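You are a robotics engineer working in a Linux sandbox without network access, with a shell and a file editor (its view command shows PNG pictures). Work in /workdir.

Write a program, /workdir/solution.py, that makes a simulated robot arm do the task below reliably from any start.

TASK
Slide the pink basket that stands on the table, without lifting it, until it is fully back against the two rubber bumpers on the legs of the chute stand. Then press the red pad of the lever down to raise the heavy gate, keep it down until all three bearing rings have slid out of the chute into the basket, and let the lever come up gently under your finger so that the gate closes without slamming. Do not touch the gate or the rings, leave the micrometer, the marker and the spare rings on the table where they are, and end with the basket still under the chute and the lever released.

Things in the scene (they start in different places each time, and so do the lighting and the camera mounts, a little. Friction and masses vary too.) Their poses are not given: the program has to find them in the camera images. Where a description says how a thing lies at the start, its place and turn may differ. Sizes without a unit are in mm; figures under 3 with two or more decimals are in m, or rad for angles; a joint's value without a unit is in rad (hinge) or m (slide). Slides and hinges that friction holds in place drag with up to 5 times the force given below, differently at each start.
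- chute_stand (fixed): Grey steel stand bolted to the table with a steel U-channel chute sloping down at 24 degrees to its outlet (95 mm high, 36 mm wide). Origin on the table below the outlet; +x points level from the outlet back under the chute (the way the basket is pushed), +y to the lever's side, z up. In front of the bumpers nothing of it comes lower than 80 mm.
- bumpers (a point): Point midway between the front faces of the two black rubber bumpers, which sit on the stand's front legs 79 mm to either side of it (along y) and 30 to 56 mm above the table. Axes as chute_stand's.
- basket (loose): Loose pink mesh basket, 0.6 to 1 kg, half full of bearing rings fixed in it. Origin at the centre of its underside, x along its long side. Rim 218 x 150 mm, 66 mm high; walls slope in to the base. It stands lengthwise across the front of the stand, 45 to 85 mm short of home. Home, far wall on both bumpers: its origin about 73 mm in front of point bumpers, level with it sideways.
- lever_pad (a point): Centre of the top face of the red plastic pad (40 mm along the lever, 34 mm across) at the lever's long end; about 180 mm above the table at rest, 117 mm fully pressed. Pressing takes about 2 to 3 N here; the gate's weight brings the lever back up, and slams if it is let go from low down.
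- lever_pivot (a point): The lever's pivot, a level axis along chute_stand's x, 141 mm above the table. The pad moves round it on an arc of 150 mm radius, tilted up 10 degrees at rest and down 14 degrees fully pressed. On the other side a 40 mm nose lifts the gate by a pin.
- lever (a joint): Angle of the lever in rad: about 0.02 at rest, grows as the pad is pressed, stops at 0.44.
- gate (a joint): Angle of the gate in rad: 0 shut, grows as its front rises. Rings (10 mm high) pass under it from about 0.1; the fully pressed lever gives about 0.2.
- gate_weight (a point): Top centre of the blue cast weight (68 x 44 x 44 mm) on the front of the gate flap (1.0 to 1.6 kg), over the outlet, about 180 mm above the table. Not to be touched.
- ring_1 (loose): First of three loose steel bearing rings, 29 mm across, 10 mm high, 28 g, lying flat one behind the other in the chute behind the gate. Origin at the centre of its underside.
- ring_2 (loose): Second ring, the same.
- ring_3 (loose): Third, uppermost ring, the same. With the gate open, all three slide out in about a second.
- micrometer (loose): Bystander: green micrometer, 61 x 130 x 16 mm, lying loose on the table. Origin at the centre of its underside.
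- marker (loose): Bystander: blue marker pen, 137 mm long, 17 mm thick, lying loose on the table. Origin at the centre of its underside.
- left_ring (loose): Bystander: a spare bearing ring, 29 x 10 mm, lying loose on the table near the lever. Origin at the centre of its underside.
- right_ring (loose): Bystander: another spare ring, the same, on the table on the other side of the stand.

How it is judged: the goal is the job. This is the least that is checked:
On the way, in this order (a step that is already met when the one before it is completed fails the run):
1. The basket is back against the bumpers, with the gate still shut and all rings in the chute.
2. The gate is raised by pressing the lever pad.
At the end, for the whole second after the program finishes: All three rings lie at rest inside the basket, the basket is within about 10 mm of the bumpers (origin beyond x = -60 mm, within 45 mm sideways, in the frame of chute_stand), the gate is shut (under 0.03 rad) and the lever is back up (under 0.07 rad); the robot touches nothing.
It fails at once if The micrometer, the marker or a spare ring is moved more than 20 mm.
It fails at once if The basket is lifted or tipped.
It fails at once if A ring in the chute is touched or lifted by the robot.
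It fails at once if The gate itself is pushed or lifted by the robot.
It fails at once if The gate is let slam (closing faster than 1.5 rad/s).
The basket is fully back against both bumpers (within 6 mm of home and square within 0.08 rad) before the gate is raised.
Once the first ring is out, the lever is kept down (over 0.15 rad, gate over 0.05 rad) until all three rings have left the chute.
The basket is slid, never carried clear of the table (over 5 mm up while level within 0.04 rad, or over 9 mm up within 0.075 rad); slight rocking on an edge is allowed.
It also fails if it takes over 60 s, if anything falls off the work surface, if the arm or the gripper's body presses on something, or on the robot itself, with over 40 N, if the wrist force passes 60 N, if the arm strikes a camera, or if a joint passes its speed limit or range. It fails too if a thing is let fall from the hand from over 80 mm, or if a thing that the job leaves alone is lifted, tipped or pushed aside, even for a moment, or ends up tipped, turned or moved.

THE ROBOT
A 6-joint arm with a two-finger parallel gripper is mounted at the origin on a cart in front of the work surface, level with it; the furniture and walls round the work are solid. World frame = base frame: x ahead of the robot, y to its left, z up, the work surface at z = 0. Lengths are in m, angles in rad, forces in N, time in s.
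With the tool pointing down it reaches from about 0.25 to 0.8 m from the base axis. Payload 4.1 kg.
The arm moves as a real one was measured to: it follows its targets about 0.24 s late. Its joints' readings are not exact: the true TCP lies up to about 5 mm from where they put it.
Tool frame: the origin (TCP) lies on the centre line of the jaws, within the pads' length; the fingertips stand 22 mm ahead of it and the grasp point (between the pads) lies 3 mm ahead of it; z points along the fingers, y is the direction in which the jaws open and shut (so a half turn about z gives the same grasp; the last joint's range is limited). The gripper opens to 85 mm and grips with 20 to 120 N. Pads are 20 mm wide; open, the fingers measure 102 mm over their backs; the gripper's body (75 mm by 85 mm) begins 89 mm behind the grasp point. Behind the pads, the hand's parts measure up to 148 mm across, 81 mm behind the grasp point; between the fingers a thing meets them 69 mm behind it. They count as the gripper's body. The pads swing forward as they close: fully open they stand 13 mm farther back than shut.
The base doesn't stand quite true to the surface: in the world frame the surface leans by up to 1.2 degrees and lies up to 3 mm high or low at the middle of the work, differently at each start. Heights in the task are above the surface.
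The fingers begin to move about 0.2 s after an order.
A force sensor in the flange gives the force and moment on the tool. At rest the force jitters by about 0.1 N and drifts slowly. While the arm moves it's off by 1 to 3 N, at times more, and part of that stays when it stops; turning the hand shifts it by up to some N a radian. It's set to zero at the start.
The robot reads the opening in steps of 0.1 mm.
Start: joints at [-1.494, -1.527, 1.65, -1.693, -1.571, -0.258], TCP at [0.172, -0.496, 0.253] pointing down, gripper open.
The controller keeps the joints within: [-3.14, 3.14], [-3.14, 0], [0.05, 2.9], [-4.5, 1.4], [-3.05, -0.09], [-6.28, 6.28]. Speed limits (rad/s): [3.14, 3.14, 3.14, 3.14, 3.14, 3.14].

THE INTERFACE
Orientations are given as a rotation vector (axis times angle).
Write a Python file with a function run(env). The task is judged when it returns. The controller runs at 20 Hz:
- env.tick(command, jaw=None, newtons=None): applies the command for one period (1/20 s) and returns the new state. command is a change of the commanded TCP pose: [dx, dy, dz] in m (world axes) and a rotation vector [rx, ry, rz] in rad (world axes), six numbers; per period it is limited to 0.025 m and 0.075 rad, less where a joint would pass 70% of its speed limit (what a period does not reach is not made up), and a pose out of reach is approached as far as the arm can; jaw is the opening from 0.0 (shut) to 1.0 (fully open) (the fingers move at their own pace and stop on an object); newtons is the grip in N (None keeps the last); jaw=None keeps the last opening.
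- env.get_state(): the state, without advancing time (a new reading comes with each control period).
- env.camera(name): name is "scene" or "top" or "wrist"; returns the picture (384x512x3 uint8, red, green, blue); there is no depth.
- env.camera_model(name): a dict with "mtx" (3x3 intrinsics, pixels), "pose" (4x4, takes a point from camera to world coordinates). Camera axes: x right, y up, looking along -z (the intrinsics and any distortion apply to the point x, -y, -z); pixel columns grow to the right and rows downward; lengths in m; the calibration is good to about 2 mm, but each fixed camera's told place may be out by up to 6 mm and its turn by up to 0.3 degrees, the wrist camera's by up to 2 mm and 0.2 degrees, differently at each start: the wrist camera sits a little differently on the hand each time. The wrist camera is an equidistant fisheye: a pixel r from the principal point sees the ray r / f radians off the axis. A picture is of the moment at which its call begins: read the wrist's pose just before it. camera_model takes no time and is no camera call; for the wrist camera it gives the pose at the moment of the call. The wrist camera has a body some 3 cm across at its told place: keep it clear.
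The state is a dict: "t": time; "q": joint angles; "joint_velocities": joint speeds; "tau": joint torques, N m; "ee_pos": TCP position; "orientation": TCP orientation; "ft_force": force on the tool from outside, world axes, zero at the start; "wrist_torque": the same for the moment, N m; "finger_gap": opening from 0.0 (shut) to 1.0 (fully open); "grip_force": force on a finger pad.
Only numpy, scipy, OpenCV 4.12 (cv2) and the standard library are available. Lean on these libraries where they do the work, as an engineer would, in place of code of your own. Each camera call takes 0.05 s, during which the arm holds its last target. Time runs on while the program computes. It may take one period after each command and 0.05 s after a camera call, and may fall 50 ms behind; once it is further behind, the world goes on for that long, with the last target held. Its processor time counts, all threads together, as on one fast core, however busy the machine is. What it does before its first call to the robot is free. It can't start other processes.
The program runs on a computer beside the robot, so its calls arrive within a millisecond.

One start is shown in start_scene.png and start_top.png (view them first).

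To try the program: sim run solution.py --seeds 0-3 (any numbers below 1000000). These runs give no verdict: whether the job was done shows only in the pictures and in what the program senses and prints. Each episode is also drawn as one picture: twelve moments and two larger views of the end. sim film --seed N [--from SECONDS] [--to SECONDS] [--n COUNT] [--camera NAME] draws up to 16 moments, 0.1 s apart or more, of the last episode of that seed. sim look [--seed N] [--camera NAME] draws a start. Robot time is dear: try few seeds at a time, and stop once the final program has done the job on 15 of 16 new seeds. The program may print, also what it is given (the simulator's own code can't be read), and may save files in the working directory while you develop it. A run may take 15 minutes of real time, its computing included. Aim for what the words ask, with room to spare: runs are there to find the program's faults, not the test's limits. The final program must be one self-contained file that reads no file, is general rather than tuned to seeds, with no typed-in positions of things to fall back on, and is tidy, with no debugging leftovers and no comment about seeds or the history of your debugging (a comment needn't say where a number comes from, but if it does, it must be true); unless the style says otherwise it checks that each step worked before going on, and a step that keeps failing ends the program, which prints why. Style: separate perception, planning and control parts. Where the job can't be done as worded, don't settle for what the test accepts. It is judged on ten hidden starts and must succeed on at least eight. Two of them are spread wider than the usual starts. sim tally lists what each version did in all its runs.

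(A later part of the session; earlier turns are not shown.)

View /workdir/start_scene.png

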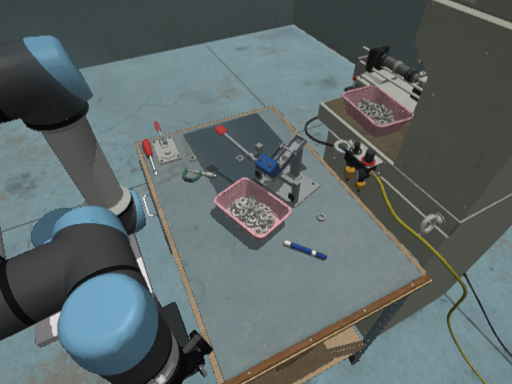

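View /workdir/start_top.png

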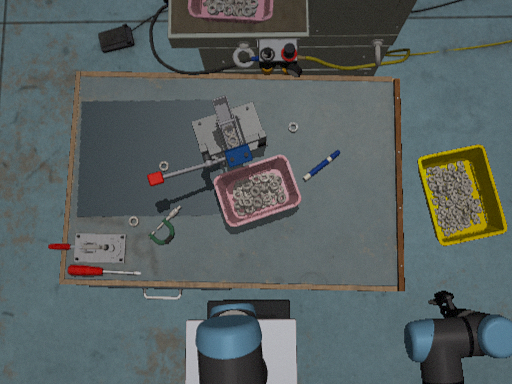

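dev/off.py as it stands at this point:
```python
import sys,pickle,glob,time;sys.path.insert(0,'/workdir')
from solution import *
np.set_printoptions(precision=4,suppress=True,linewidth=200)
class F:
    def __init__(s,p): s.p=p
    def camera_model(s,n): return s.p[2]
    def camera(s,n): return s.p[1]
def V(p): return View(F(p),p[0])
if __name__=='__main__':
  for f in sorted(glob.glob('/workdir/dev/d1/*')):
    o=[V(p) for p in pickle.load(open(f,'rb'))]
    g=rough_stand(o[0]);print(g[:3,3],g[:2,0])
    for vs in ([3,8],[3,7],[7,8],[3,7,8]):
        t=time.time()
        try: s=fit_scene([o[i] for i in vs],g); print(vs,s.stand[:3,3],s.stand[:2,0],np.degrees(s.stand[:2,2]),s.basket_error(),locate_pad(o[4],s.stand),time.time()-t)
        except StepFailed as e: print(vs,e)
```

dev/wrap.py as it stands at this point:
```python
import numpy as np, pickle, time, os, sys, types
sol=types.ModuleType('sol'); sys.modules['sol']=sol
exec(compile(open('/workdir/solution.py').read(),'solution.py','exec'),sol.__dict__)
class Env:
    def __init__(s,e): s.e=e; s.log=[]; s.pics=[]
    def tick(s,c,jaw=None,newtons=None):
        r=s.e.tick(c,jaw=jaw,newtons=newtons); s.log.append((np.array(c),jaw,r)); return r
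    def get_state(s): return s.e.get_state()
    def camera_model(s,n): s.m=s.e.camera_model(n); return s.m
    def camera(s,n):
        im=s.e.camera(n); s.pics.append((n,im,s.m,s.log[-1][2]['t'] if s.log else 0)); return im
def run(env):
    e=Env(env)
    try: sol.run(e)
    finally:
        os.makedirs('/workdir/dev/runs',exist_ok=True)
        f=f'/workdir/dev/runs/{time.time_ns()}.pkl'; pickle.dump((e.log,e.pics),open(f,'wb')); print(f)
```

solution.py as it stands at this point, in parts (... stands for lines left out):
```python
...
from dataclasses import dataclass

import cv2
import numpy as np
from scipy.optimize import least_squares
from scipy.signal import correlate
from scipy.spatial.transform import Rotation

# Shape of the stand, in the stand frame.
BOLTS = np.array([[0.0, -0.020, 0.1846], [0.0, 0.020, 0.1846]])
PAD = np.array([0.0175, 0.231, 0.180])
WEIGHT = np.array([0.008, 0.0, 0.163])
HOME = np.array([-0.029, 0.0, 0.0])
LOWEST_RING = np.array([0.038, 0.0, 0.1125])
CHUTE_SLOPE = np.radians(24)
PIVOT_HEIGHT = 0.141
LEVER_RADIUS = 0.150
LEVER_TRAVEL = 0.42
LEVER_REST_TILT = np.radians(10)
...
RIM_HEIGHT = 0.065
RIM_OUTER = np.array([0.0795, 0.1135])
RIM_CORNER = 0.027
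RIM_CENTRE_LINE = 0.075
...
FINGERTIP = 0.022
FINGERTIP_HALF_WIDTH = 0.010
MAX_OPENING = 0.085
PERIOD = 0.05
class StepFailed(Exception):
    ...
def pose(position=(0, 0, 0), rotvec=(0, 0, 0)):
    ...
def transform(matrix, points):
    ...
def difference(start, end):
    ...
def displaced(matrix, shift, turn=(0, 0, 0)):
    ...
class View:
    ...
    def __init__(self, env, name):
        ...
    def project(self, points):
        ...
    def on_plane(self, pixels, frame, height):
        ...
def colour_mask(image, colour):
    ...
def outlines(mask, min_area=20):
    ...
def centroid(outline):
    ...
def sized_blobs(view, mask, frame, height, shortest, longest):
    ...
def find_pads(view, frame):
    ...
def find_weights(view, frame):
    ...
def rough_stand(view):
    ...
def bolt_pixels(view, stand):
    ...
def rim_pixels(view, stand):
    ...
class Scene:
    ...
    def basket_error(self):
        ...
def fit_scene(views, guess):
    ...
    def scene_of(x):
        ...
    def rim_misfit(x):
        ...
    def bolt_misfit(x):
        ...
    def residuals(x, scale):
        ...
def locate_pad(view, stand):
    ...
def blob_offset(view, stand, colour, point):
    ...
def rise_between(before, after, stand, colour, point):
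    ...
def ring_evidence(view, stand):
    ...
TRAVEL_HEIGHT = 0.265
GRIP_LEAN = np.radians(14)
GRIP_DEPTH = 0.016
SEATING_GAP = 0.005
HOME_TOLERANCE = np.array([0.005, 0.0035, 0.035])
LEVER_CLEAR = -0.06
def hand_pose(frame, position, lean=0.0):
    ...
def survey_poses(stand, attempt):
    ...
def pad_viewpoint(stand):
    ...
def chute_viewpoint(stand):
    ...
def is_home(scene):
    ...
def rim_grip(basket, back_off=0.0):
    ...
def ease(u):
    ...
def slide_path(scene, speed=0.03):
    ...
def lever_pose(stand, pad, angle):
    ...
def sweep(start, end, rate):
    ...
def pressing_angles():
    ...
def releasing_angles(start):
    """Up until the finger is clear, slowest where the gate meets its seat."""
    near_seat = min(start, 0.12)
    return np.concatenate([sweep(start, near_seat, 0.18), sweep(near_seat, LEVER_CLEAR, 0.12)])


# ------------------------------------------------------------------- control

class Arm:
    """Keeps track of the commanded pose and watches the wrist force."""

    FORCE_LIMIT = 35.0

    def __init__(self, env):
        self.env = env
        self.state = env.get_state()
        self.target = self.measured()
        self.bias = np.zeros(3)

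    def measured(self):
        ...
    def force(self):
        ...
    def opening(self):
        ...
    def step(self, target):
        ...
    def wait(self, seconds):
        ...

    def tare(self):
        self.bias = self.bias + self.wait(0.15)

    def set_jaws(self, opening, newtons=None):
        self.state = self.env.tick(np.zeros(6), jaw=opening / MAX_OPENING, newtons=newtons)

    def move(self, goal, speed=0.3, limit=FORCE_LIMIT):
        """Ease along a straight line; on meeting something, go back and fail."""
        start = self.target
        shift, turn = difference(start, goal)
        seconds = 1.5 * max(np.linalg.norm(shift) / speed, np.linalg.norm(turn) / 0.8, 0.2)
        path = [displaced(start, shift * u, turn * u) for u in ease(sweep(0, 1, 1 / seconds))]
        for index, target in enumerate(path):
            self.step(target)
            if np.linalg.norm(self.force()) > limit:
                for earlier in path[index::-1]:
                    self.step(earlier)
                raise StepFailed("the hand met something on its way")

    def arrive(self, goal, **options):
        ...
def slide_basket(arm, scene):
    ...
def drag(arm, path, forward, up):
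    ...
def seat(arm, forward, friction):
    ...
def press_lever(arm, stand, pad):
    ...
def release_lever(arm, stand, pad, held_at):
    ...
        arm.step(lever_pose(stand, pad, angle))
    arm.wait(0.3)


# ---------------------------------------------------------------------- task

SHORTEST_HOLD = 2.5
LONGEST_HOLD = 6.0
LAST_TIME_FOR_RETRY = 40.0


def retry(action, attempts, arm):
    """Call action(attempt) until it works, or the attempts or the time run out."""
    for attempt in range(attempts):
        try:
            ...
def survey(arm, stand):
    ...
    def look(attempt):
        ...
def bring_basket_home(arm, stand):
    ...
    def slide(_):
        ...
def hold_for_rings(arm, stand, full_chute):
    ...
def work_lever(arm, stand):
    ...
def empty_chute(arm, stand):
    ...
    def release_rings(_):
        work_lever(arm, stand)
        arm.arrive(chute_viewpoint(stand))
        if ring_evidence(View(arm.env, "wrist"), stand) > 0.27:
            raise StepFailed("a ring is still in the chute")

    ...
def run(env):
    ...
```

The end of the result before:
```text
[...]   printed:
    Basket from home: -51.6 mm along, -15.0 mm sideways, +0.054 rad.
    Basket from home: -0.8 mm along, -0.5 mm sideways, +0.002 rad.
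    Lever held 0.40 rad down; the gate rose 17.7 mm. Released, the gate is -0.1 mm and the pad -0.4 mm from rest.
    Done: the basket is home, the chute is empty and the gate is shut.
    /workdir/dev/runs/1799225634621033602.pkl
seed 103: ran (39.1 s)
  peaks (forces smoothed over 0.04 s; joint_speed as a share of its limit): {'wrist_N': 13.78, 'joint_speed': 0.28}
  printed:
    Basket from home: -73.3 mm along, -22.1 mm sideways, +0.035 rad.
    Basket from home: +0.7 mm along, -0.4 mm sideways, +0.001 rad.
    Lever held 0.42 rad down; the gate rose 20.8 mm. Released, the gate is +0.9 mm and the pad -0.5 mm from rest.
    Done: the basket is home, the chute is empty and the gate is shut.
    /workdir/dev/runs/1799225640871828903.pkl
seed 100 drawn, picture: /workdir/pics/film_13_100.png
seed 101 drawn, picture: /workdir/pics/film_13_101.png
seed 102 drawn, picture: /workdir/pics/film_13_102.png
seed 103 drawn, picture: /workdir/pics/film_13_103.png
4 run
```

```bash
cd /workdir; cat > dev/an4.py <<'E'
from off import *
rows=[]
for f in sorted(glob.glob('/workdir/dev/runs/*'))[-int(sys.argv[1]):]:
    L,P=pickle.load(open(f,'rb'))
    o=[V(p) for p in P];g=rough_stand(o[0]);s=fit_scene(o[3:5],g).stand
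    S=[v for v,p in zip(o,P) if p[0]=='scene'];a,b=S[0],S[-1]
    c=a.project(transform(s,[0,0,.05])).astype(int);cr=lambda im:cv2.resize(im[c[1]-50:c[1]+50,c[0]-62:c[0]+62,::-1],None,fx=4,fy=4,interpolation=cv2.INTER_CUBIC)
    d=np.clip(cv2.absdiff(a.image,b.image).astype(int)*4,0,255).astype(np.uint8)
    rows.append(np.hstack([cr(a.image),cr(b.image),cr(d)]))
    print(f[-14:],[p[3] for p in P],ring_evidence(o[-1],s))
cv2.imwrite('/tmp/a.png',np.vstack(rows))
E
python3 dev/an4.py 4; sim film --seed 101 --from 9 --to 17.5 --n 8 --camera scene
```

View /tmp/a.png

```text
4621033602.pkl [0, 3.95, 5.1, 19.25, 20.4, 22.2, 24.1, 24.1, 30.3, 30.3, 33.8, 35.95] 0.1894094039305601
6663495263.pkl [0, 3.75, 4.9, 19.85, 21.0, 22.8, 24.75, 24.75, 31.95, 31.95, 35.7, 37.85] 0.10139200636900841
0871828903.pkl [0, 3.7, 4.85, 20.4, 21.55, 23.35, 25.25, 25.25, 31.95, 31.95, 35.6, 37.75] 0.13282339258967066
3778891742.pkl [0, 3.85, 5.0, 18.5, 19.65, 21.45, 23.35, 23.35, 30.25, 30.25, 33.9, 36.05] 0.22645519143886034
picture: /workdir/pics/part_1_101.png
```

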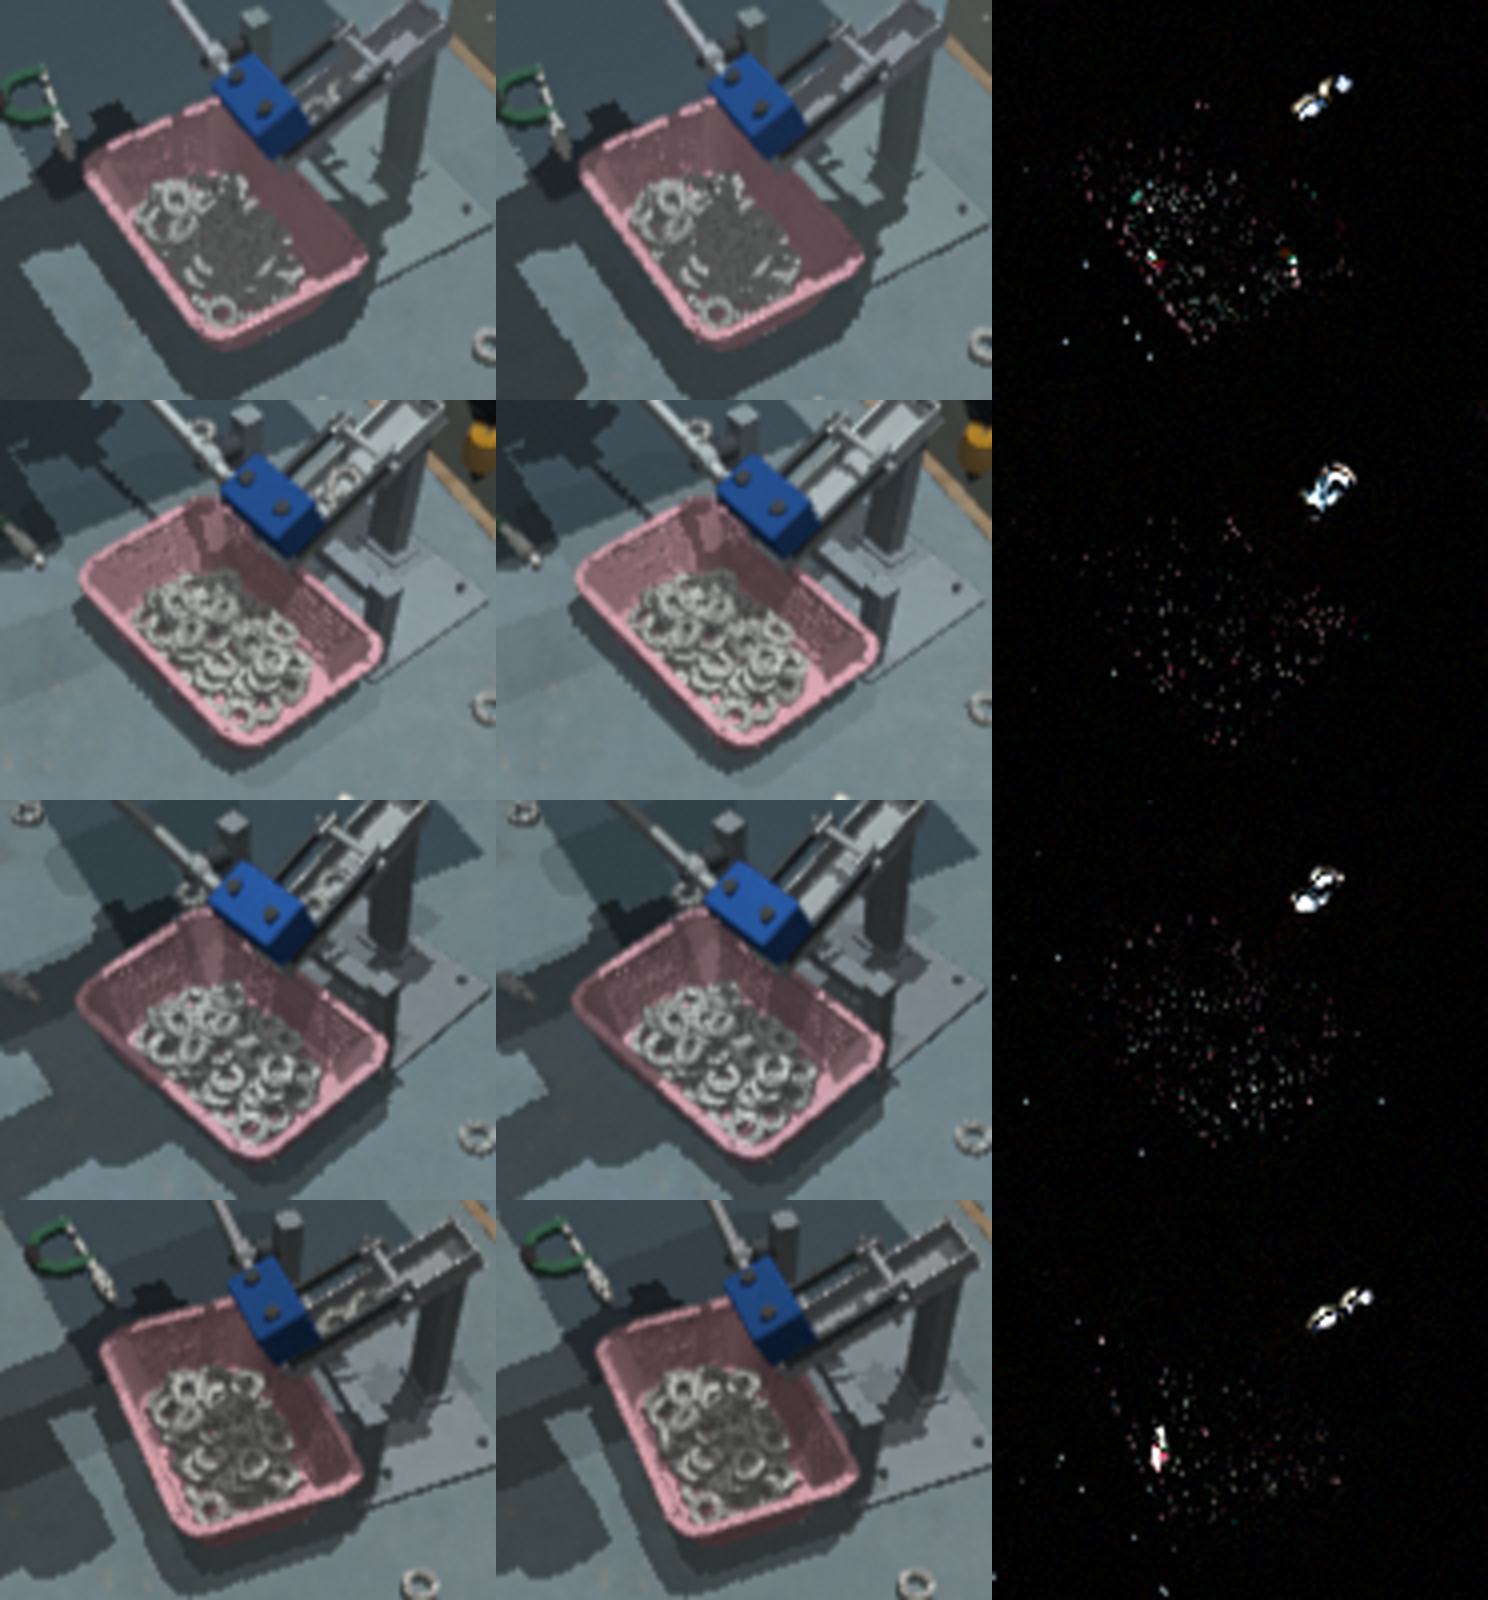

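```bash
cd /workdir; sim film --seed 101 --from 25.9 --to 27.4 --n 16 --camera scene; python3 - <<'E'
import sys;sys.path.insert(0,'dev')
from off import *
T=[]
for f in sorted(glob.glob('/workdir/dev/runs/*'))[-4:]:
    L,P=pickle.load(open(f,'rb'));T.append(cv2.resize(P[-1][1][50:210,130:380,::-1],None,fx=3,fy=3,interpolation=cv2.INTER_CUBIC))
cv2.imwrite('/tmp/a.png',np.vstack([np.hstack(T[:2]),np.hstack(T[2:])]))
E
ls pics/part*
```

View /tmp/a.png

View /workdir/pics/part_2_101.png

```text
picture: /workdir/pics/part_2_101.png
pics/part_0_1.png
pics/part_1_101.png
pics/part_2_101.png
```

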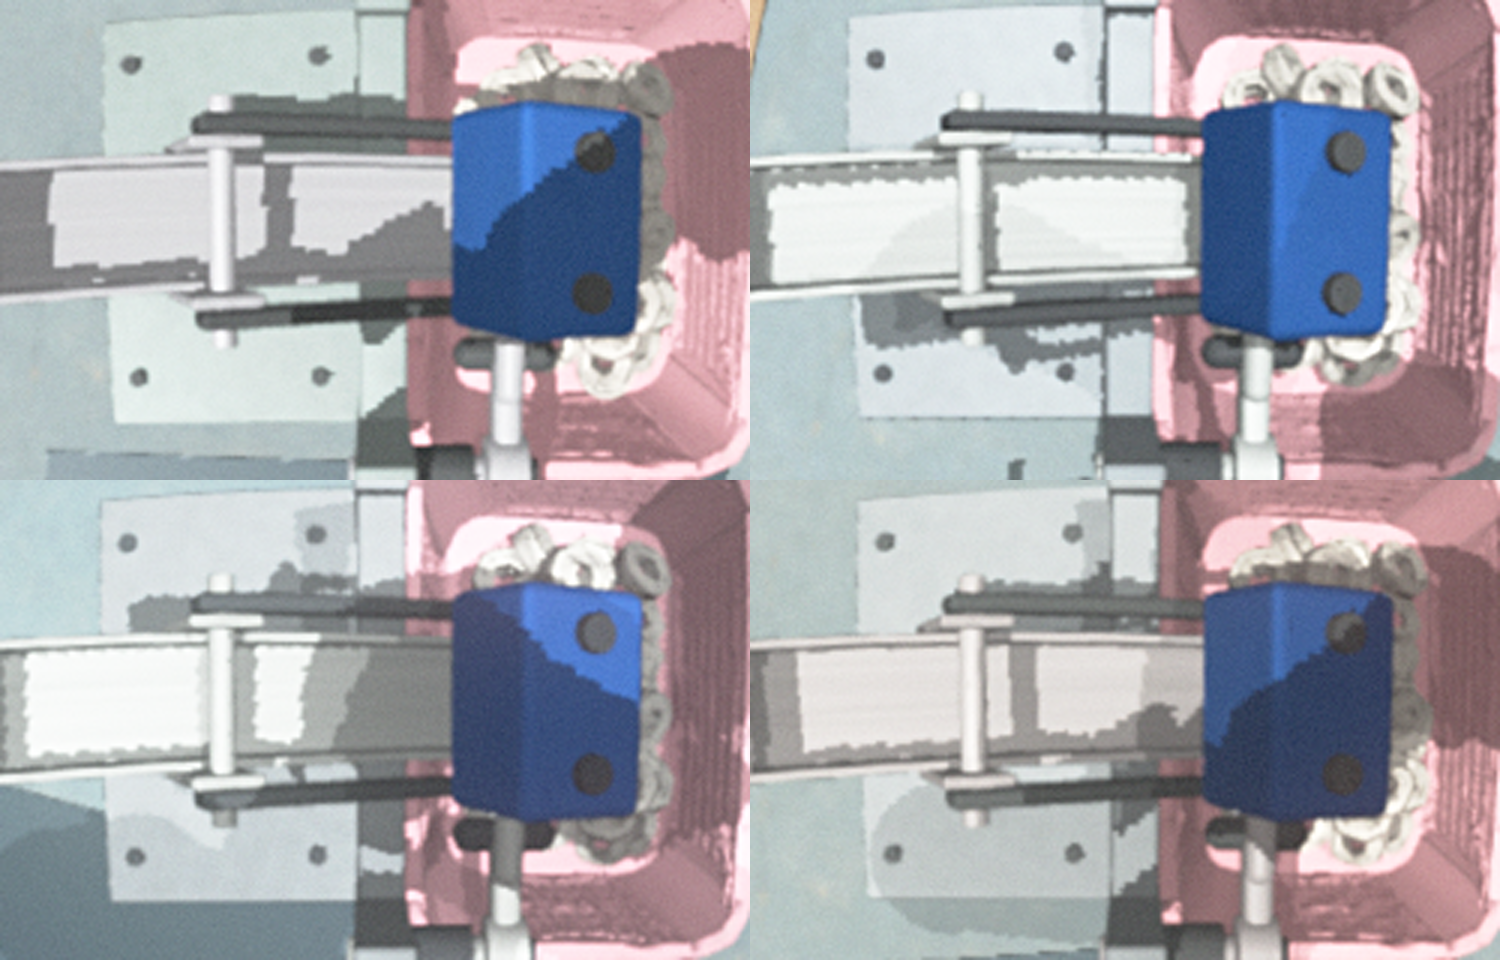

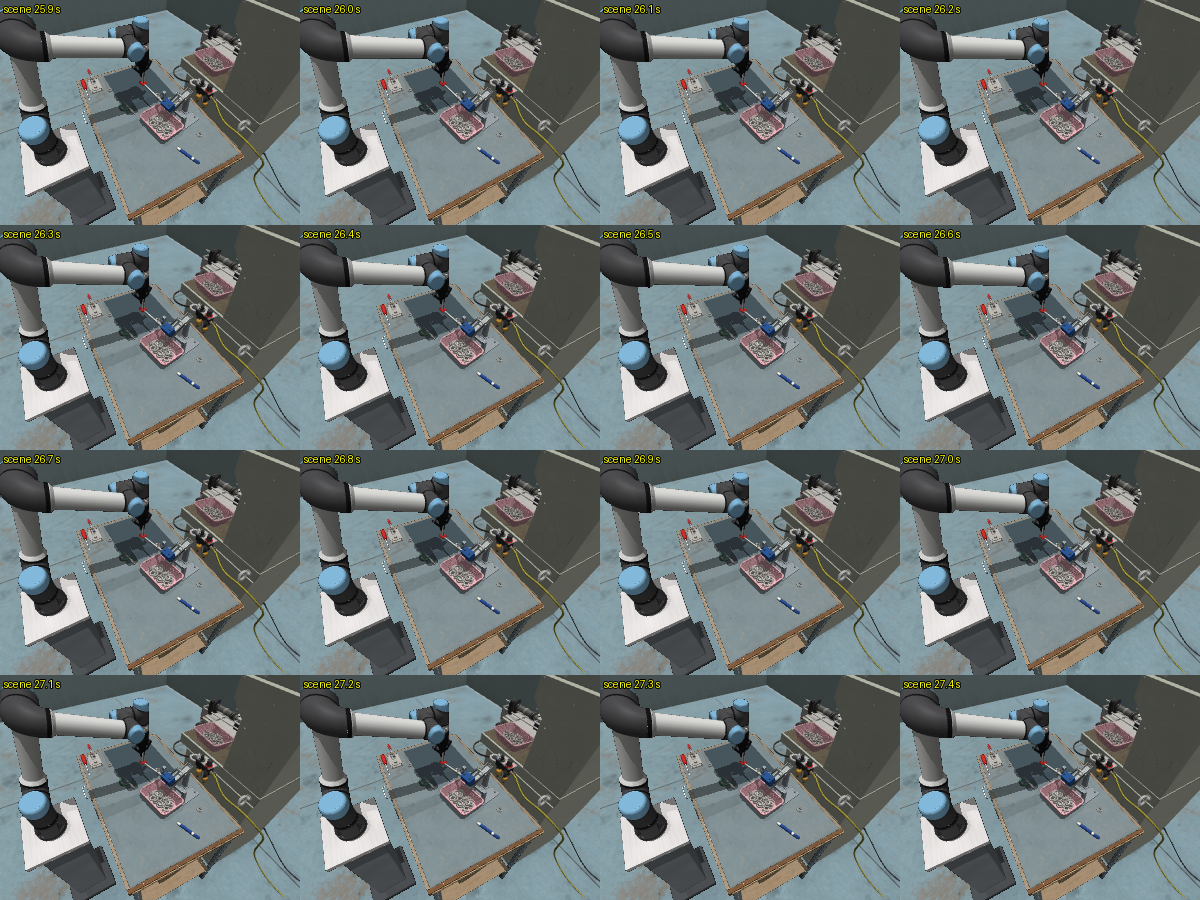

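```bash
cd /workdir; sed -i 's/stand) > 0.27:/stand) > 0.32:/' solution.py
sed -e 's|s.log.append((np.array(c),jaw,r)); return r|s.log.append((np.array(c),jaw,r)); s.extra(r); return r|' -e 's|    def get_state(s)|    def extra(s,r):\n        f=sys._getframe(3).f_code.co_name; n=len(s.log)\n        if f=="press_lever" and r["ee_pos"][2]<.182 and r["ee_pos"][2]>.148: s.camera_model("scene"); s.camera("scene")\n        elif r["ee_pos"][2]<.08 and n%6==0: s.camera_model("wrist"); s.camera("wrist")\n    def get_state(s)|' dev/wrap.py > dev/wrap2.py; sim run dev/wrap2.py --seeds 104
cat > dev/an5.py <<'E'
from off import *
L,P=pickle.load(open(sorted(glob.glob('/workdir/dev/runs/*'))[-1],'rb'))
o=[V(p) for p in P];g=rough_stand(o[0]);sc=fit_scene(o[1:3],g);s=sc.stand
S=[(v,p[3]) for v,p in zip(o,P) if p[0]=='scene'];a=S[0][0]
c=a.project(transform(s,[0,0,.05])).astype(int);cr=lambda im:cv2.resize(im[c[1]-38:c[1]+38,c[0]-42:c[0]+42,::-1],None,fx=3,fy=3,interpolation=cv2.INTER_CUBIC)
T=[]
for v,t in S[1:25]:
    im=v.image.copy();d=cv2.absdiff(cv2.blur(im,(2,2)),cv2.blur(a.image,(2,2))).max(2)>25;im[d,1]=255;im=cr(im);cv2.putText(im,str(t),(2,12),0,.4,(0,255,255));T.append(im)
T+=[T[0]*0]*(24-len(T))
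cv2.imwrite('/tmp/a.png',np.vstack([np.hstack(T[i:i+6]) for i in range(0,24,6)]))
# rim height at the far right corner vs near right corner, from the hand's camera
for v,p in zip(o,P):
    if p[0]=='wrist' and v.pose[2,3]<.3:
        pts=max(outlines(colour_mask(v.image,'pink')),key=len)
        fl=v.on_plane(pts,s,RIM_HEIGHT);top=fl[fl[:,1]<fl[:,1].min()+.07]
        m=top[top[:,1]>top[:,1].min()+.035]
        print(p[3],'apparent width %.1f  near x %.1f'%(1e3*np.ptp(m[:,0]),1e3*m[:,0].min()))
E
python3 dev/an5.py
```

View /tmp/a.png

```text
seed 104: ran (41.0 s)
  peaks (forces smoothed over 0.04 s; joint_speed as a share of its limit): {'wrist_N': 14.41, 'joint_speed': 0.31}
  printed:
    Basket from home: -71.3 mm along, -10.6 mm sideways, +0.013 rad.
    Basket from home: -1.7 mm along, -0.5 mm sideways, +0.001 rad.
    Lever held 0.42 rad down; the gate rose 19.6 mm. Released, the gate is -0.0 mm and the pad -0.1 mm from rest.
    Done: the basket is home, the chute is empty and the gate is shut.
    /workdir/dev/runs/1799225952898176591.pkl
seed 104 drawn, picture: /workdir/pics/film_14_104.png
1 run
7.65 apparent width 160.5  near x -179.8
8.0 apparent width 161.0  near x -180.0
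8.35 apparent width 160.9  near x -180.0
8.7 apparent width 160.9  near x -182.1
9.05 apparent width 160.9  near x -181.8
9.4 apparent width 160.9  near x -181.8
9.75 apparent width 160.7  near x -181.1
10.1 apparent width 160.9  near x -177.9
10.45 apparent width 160.8  near x -172.1
10.8 apparent width 160.4  near x -164.8
11.15 apparent width 160.3  near x -156.4
11.5 apparent width 160.7  near x -147.6
11.85 apparent width 160.6  near x -138.8
12.2 apparent width 160.4  near x -130.8
12.55 apparent width 160.5  near x -124.2
12.9 apparent width 160.2  near x -119.5
13.25 apparent width 160.0  near x -117.3
13.6 apparent width 160.4  near x -117.0
13.95 apparent width 160.0  near x -116.8
14.3 apparent width 160.0  near x -116.9
14.65 apparent width 160.3  near x -117.0
15.0 apparent width 160.3  near x -116.2
15.35 apparent width 160.5  near x -115.0
15.7 apparent width 160.3  near x -113.9
16.05 apparent width 159.6  near x -112.6
16.4 apparent width 159.3  near x -111.4
16.75 apparent width 159.3  near x -110.4
17.1 apparent width 159.0  near x -109.9
17.45 apparent width 159.4  near x -110.4
17.8 apparent width 159.3  near x -110.4
18.15 apparent width 159.2  near x -110.5
```

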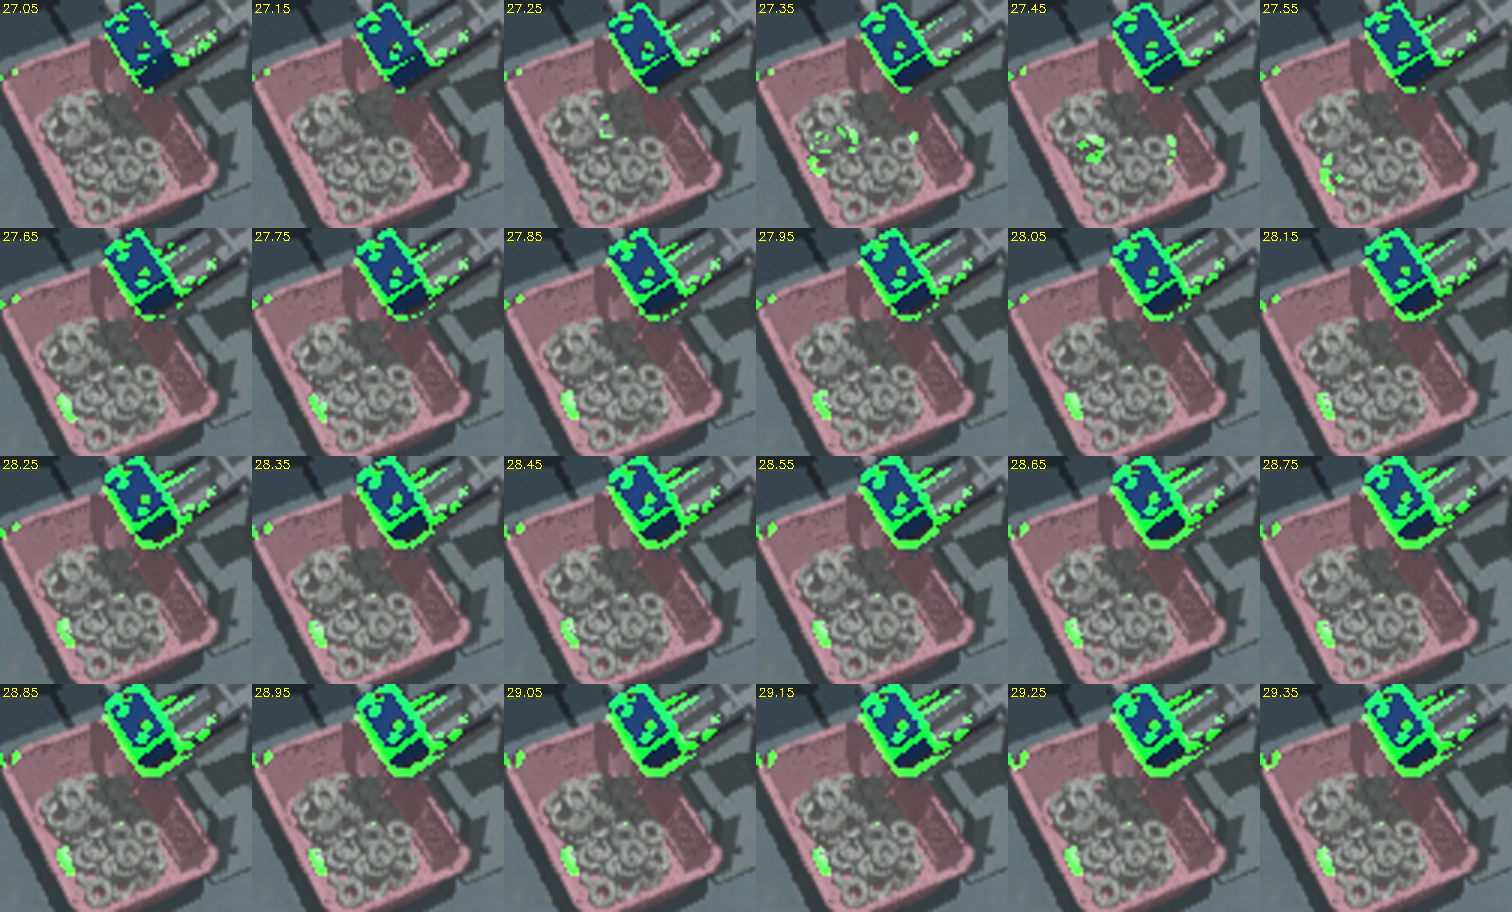

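```bash
cd /workdir; sed -i 's/^LONGEST_HOLD = 6.0/LONGEST_HOLD = 4.5/; s/^LAST_TIME_FOR_RETRY = 40.0/LAST_TIME_FOR_RETRY = 39.0/' solution.py
python3 - <<'E'
s=open('solution.py').read()
s=s.replace('''# Shape of the stand, in the stand frame.''','''# Shape of the stand, in the stand frame. HOME is the basket's origin when it is on both bumpers.''')
s=s.replace('''    def move(self, goal, speed=0.3, limit=FORCE_LIMIT):''','''    def move(self, goal, speed=0.3, limit=35.0):''').replace('''    FORCE_LIMIT = 35.0

''','')
open('solution.py','w').write(s)
E
sed -n '1,60p;255,400p' solution.py; python3 -m pyflakes solution.py 2>&1 | head -3; sim run solution.py --seeds 200-203
```

```text
"""Slide the basket home under the chute, then work the lever to let the rings out.

Poses are 4x4 matrices; lengths are in m, angles in rad and forces in N.
The stand frame has its origin on the table below the midpoint of the two bolts on the
gate weight, x the way the basket is pushed, y towards the lever and z normal to the table.
"""
from dataclasses import dataclass

import cv2
import numpy as np
from scipy.optimize import least_squares
from scipy.signal import correlate
from scipy.spatial.transform import Rotation

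# Shape of the stand, in the stand frame. HOME is the basket's origin when it is on both bumpers.
BOLTS = np.array([[0.0, -0.020, 0.1846], [0.0, 0.020, 0.1846]])
PAD = np.array([0.0175, 0.231, 0.180])
WEIGHT = np.array([0.008, 0.0, 0.163])
HOME = np.array([-0.029, 0.0, 0.0])
LOWEST_RING = np.array([0.038, 0.0, 0.1125])
CHUTE_SLOPE = np.radians(24)
PIVOT_HEIGHT = 0.141
LEVER_RADIUS = 0.150
LEVER_TRAVEL = 0.42
LEVER_REST_TILT = np.radians(10)

# Shape of the basket. Its frame has x across the short side, as the stand's has at home.
RIM_HEIGHT = 0.065
RIM_OUTER = np.array([0.0795, 0.1135])
RIM_CORNER = 0.027
RIM_CENTRE_LINE = 0.075

# The hand.
FINGERTIP = 0.022
FINGERTIP_HALF_WIDTH = 0.010
MAX_OPENING = 0.085
PERIOD = 0.05


class StepFailed(Exception):
    """A step did not work; the message says why."""


def pose(position=(0, 0, 0), rotvec=(0, 0, 0)):
    matrix = np.eye(4)
    matrix[:3, :3] = Rotation.from_rotvec(rotvec).as_matrix()
    matrix[:3, 3] = position
    return matrix


def transform(matrix, points):
    return np.asarray(points) @ matrix[:3, :3].T + matrix[:3, 3]


def difference(start, end):
    """The shift and the rotation vector, in world axes, that take start to end."""
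    turn = Rotation.from_matrix(end[:3, :3] @ start[:3, :3].T).as_rotvec()
    return end[:3, 3] - start[:3, 3], turn


def ring_evidence(view, stand):
    """How well edges line up in circles of a ring's size anywhere along the chute, up to 1.

    Only the directions of slanting edges count: the chute's walls and bar, and their
    shadows, run along or across it, and a ring's colour does not matter."""
    along, across = np.meshgrid(np.arange(-20, 76), np.arange(-18, 19))
    chute = stand @ pose(LOWEST_RING, [0, -CHUTE_SLOPE, 0])
    grid = transform(chute, 1e-3 * np.dstack([along, across, np.zeros_like(along)]))
    offset = 0 if view.fisheye else blob_offset(view, stand, "blue", WEIGHT)
    pixels = (view.project(grid) + offset).astype(np.float32)
    strip = cv2.remap(view.image.astype(np.float32), pixels, None, cv2.INTER_CUBIC)
    dy, dx = np.gradient(cv2.GaussianBlur(strip, (0, 0), 1.0), axis=(0, 1))
    slant = np.mean(2 * dx * dy, axis=2) / (np.mean(dx ** 2 + dy ** 2, axis=2) + 1.0)
    y, x = np.mgrid[-15:16, -15:16]
    radius = np.hypot(x, y)
    template = np.sin(2 * np.arctan2(y, x)) * ((radius > 5) & (radius < 15))
    return correlate(slant, template, mode="valid").max() / np.sum(template ** 2)


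# ------------------------------------------------------------------ planning

TRAVEL_HEIGHT = 0.265
GRIP_LEAN = np.radians(14)
GRIP_DEPTH = 0.016
SEATING_GAP = 0.005
HOME_TOLERANCE = np.array([0.005, 0.0035, 0.035])
LEVER_CLEAR = -0.06


def hand_pose(frame, position, lean=0.0):
    """Hand down, jaws along the frame's x, camera on the -y side; it leans back towards -x."""
    down = np.eye(4)
    down[:3, :3] = [[0, -1, 0], [-1, 0, 0], [0, 0, -1]]
    return frame @ pose(position, [0, -lean, 0]) @ down


def survey_poses(stand, attempt):
    """Two views of the weight and the basket; further attempts see them a little differently."""
    shift = 0.015 * attempt
    return [hand_pose(stand, [-shift, 0.09 + shift, TRAVEL_HEIGHT]),
            hand_pose(stand, [-0.10 - shift, 0.04 + shift, TRAVEL_HEIGHT])]


def pad_viewpoint(stand):
    return hand_pose(stand, [PAD[0], PAD[1] + 0.02, TRAVEL_HEIGHT])


def chute_viewpoint(stand):
    """A view from behind the weight, which hides the lowest ring from above."""
    return hand_pose(stand, [0.06, 0.07, TRAVEL_HEIGHT])


def is_home(scene):
    return np.all(np.abs(scene.basket_error()) < HOME_TOLERANCE)


def rim_grip(basket, back_off=0.0):
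    """The hand astride the middle of the near rim, or back_off away along the fingers."""
    on_rim = hand_pose(basket, [-RIM_CENTRE_LINE, 0, RIM_HEIGHT], GRIP_LEAN)
    return on_rim @ pose([0, 0, GRIP_DEPTH - FINGERTIP - back_off])


def ease(u):
    u = np.clip(u, 0, 1)
    return u * u * (3 - 2 * u)


def slide_path(scene, speed=0.03):
    """Hand poses that centre and square the basket early and leave it just short of home."""
    along, sideways, turn = scene.basket_error()
    length = np.linalg.norm([along + SEATING_GAP, sideways, turn * RIM_OUTER[1]])
    path = []
    for u in np.linspace(0, 1, int(max(1.5 * length / speed, 1.0) / PERIOD)):
        left = 1 - ease(u / 0.75)
        offset = [along + ease(u) * (-SEATING_GAP - along), sideways * left, 0]
        path.append(rim_grip(scene.stand @ pose(HOME + offset, [0, 0, turn * left])))
    return path


def lever_pose(stand, pad, angle):
    """The shut hand with its tip on the pad when the lever is `angle` down from rest."""
    rest = np.arcsin((pad[2] - PIVOT_HEIGHT) / LEVER_RADIUS)
    outward = LEVER_RADIUS * (np.cos(rest - angle) - np.cos(rest))
    height = PIVOT_HEIGHT + LEVER_RADIUS * np.sin(rest - angle)
    tip_edge = FINGERTIP_HALF_WIDTH * abs(np.tan(LEVER_REST_TILT - angle))
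    return hand_pose(stand, [pad[0], pad[1] + outward, height + tip_edge + FINGERTIP])


def sweep(start, end, rate):
    """One value for each control period, from start to end at a steady rate."""
    return np.linspace(start, end, int(abs(end - start) / rate / PERIOD) + 2)[1:]


def pressing_angles():
    """Down briskly, then slowly to beyond where the stop should be."""
    near_stop = LEVER_TRAVEL - 0.065
    return np.concatenate([sweep(LEVER_CLEAR, near_stop, 0.2),
                           sweep(near_stop, LEVER_TRAVEL + 0.05, 0.04)])


def releasing_angles(start):
    """Up until the finger is clear, slowest where the gate meets its seat."""
    near_seat = min(start, 0.12)
    return np.concatenate([sweep(start, near_seat, 0.18), sweep(near_seat, LEVER_CLEAR, 0.12)])


# ------------------------------------------------------------------- control

class Arm:
    """Keeps track of the commanded pose and watches the wrist force."""

    def __init__(self, env):
        self.env = env
        self.state = env.get_state()
        self.target = self.measured()
        self.bias = np.zeros(3)

    def measured(self):
        return pose(self.state["ee_pos"], self.state["orientation"])

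    def force(self):
        return self.state["ft_force"] - self.bias

    def opening(self):
        return self.state["finger_gap"] * MAX_OPENING

    def step(self, target):
        self.state = self.env.tick(np.concatenate(difference(self.target, target)))
        self.target = target

    def wait(self, seconds):
        """Hold still and return the mean force."""
        forces = []
        for _ in range(round(seconds / PERIOD)):
            self.step(self.target)
            forces.append(self.force())
        return np.mean(forces, axis=0)

    def tare(self):
        self.bias = self.bias + self.wait(0.15)

    def set_jaws(self, opening, newtons=None):
        self.state = self.env.tick(np.zeros(6), jaw=opening / MAX_OPENING, newtons=newtons)

    def move(self, goal, speed=0.3, limit=35.0):
        """Ease along a straight line; on meeting something, go back and fail."""
seed 200: ran (38.95 s)
  peaks (forces smoothed over 0.04 s; joint_speed as a share of its limit): {'wrist_N': 17.3, 'joint_speed': 0.34}
  printed:
    Basket from home: -77.3 mm along, -2.8 mm sideways, +0.069 rad.
    Basket from home: +1.3 mm along, +0.4 mm sideways, +0.003 rad.
    Lever held 0.42 rad down; the gate rose 18.5 mm. Released, the gate is -0.1 mm and the pad -0.2 mm from rest.
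    Done: the basket is home, the chute is empty and the gate is shut.
seed 201: ran (38.65 s)
  peaks (forces smoothed over 0.04 s; joint_speed as a share of its limit): {'wrist_N': 16.49, 'joint_speed': 0.29}
  printed:
    Basket from home: -78.8 mm along, -13.3 mm sideways, -0.014 rad.
    Basket from home: +0.8 mm along, -1.0 mm sideways, +0.003 rad.
    Lever held 0.40 rad down; the gate rose 16.7 mm. Released, the gate is -0.1 mm and the pad -0.3 mm from rest.
    Done: the basket is home, the chute is empty and the gate is shut.
seed 202: ran (38.2 s)
  peaks (forces smoothed over 0.04 s; joint_speed as a share of its limit): {'wrist_N': 13.77, 'joint_speed': 0.28}
  printed:
    Basket from home: -78.6 mm along, -2.2 mm sideways, +0.035 rad.
    Basket from home: -0.8 mm along, -0.4 mm sideways, +0.000 rad.
    Lever held 0.41 rad down; the gate rose 16.6 mm. Released, the gate is +0.0 mm and the pad +0.0 mm from rest.
    Done: the basket is home, the chute is empty and the gate is shut.
seed 203: ran (39.25 s)
  peaks (forces smoothed over 0.04 s; joint_speed as a share of its limit): {'wrist_N': 16.08, 'joint_speed': 0.28}
  printed:
    Basket from home: -65.8 mm along, -24.9 mm sideways, +0.039 rad.
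    Basket from home: -0.7 mm along, -0.2 mm sideways, +0.001 rad.
    Lever held 0.42 rad down; the gate rose 19.0 mm. Released, the gate is +0.0 mm and the pad -0.2 mm from rest.
    Done: the basket is home, the chute is empty and the gate is shut.
seed 200 drawn, picture: /workdir/pics/film_18_200.png
seed 201 drawn, picture: /workdir/pics/film_18_201.png
seed 202 drawn, picture: /workdir/pics/film_18_202.png
seed 203 drawn, picture: /workdir/pics/film_18_203.png
4 run
```

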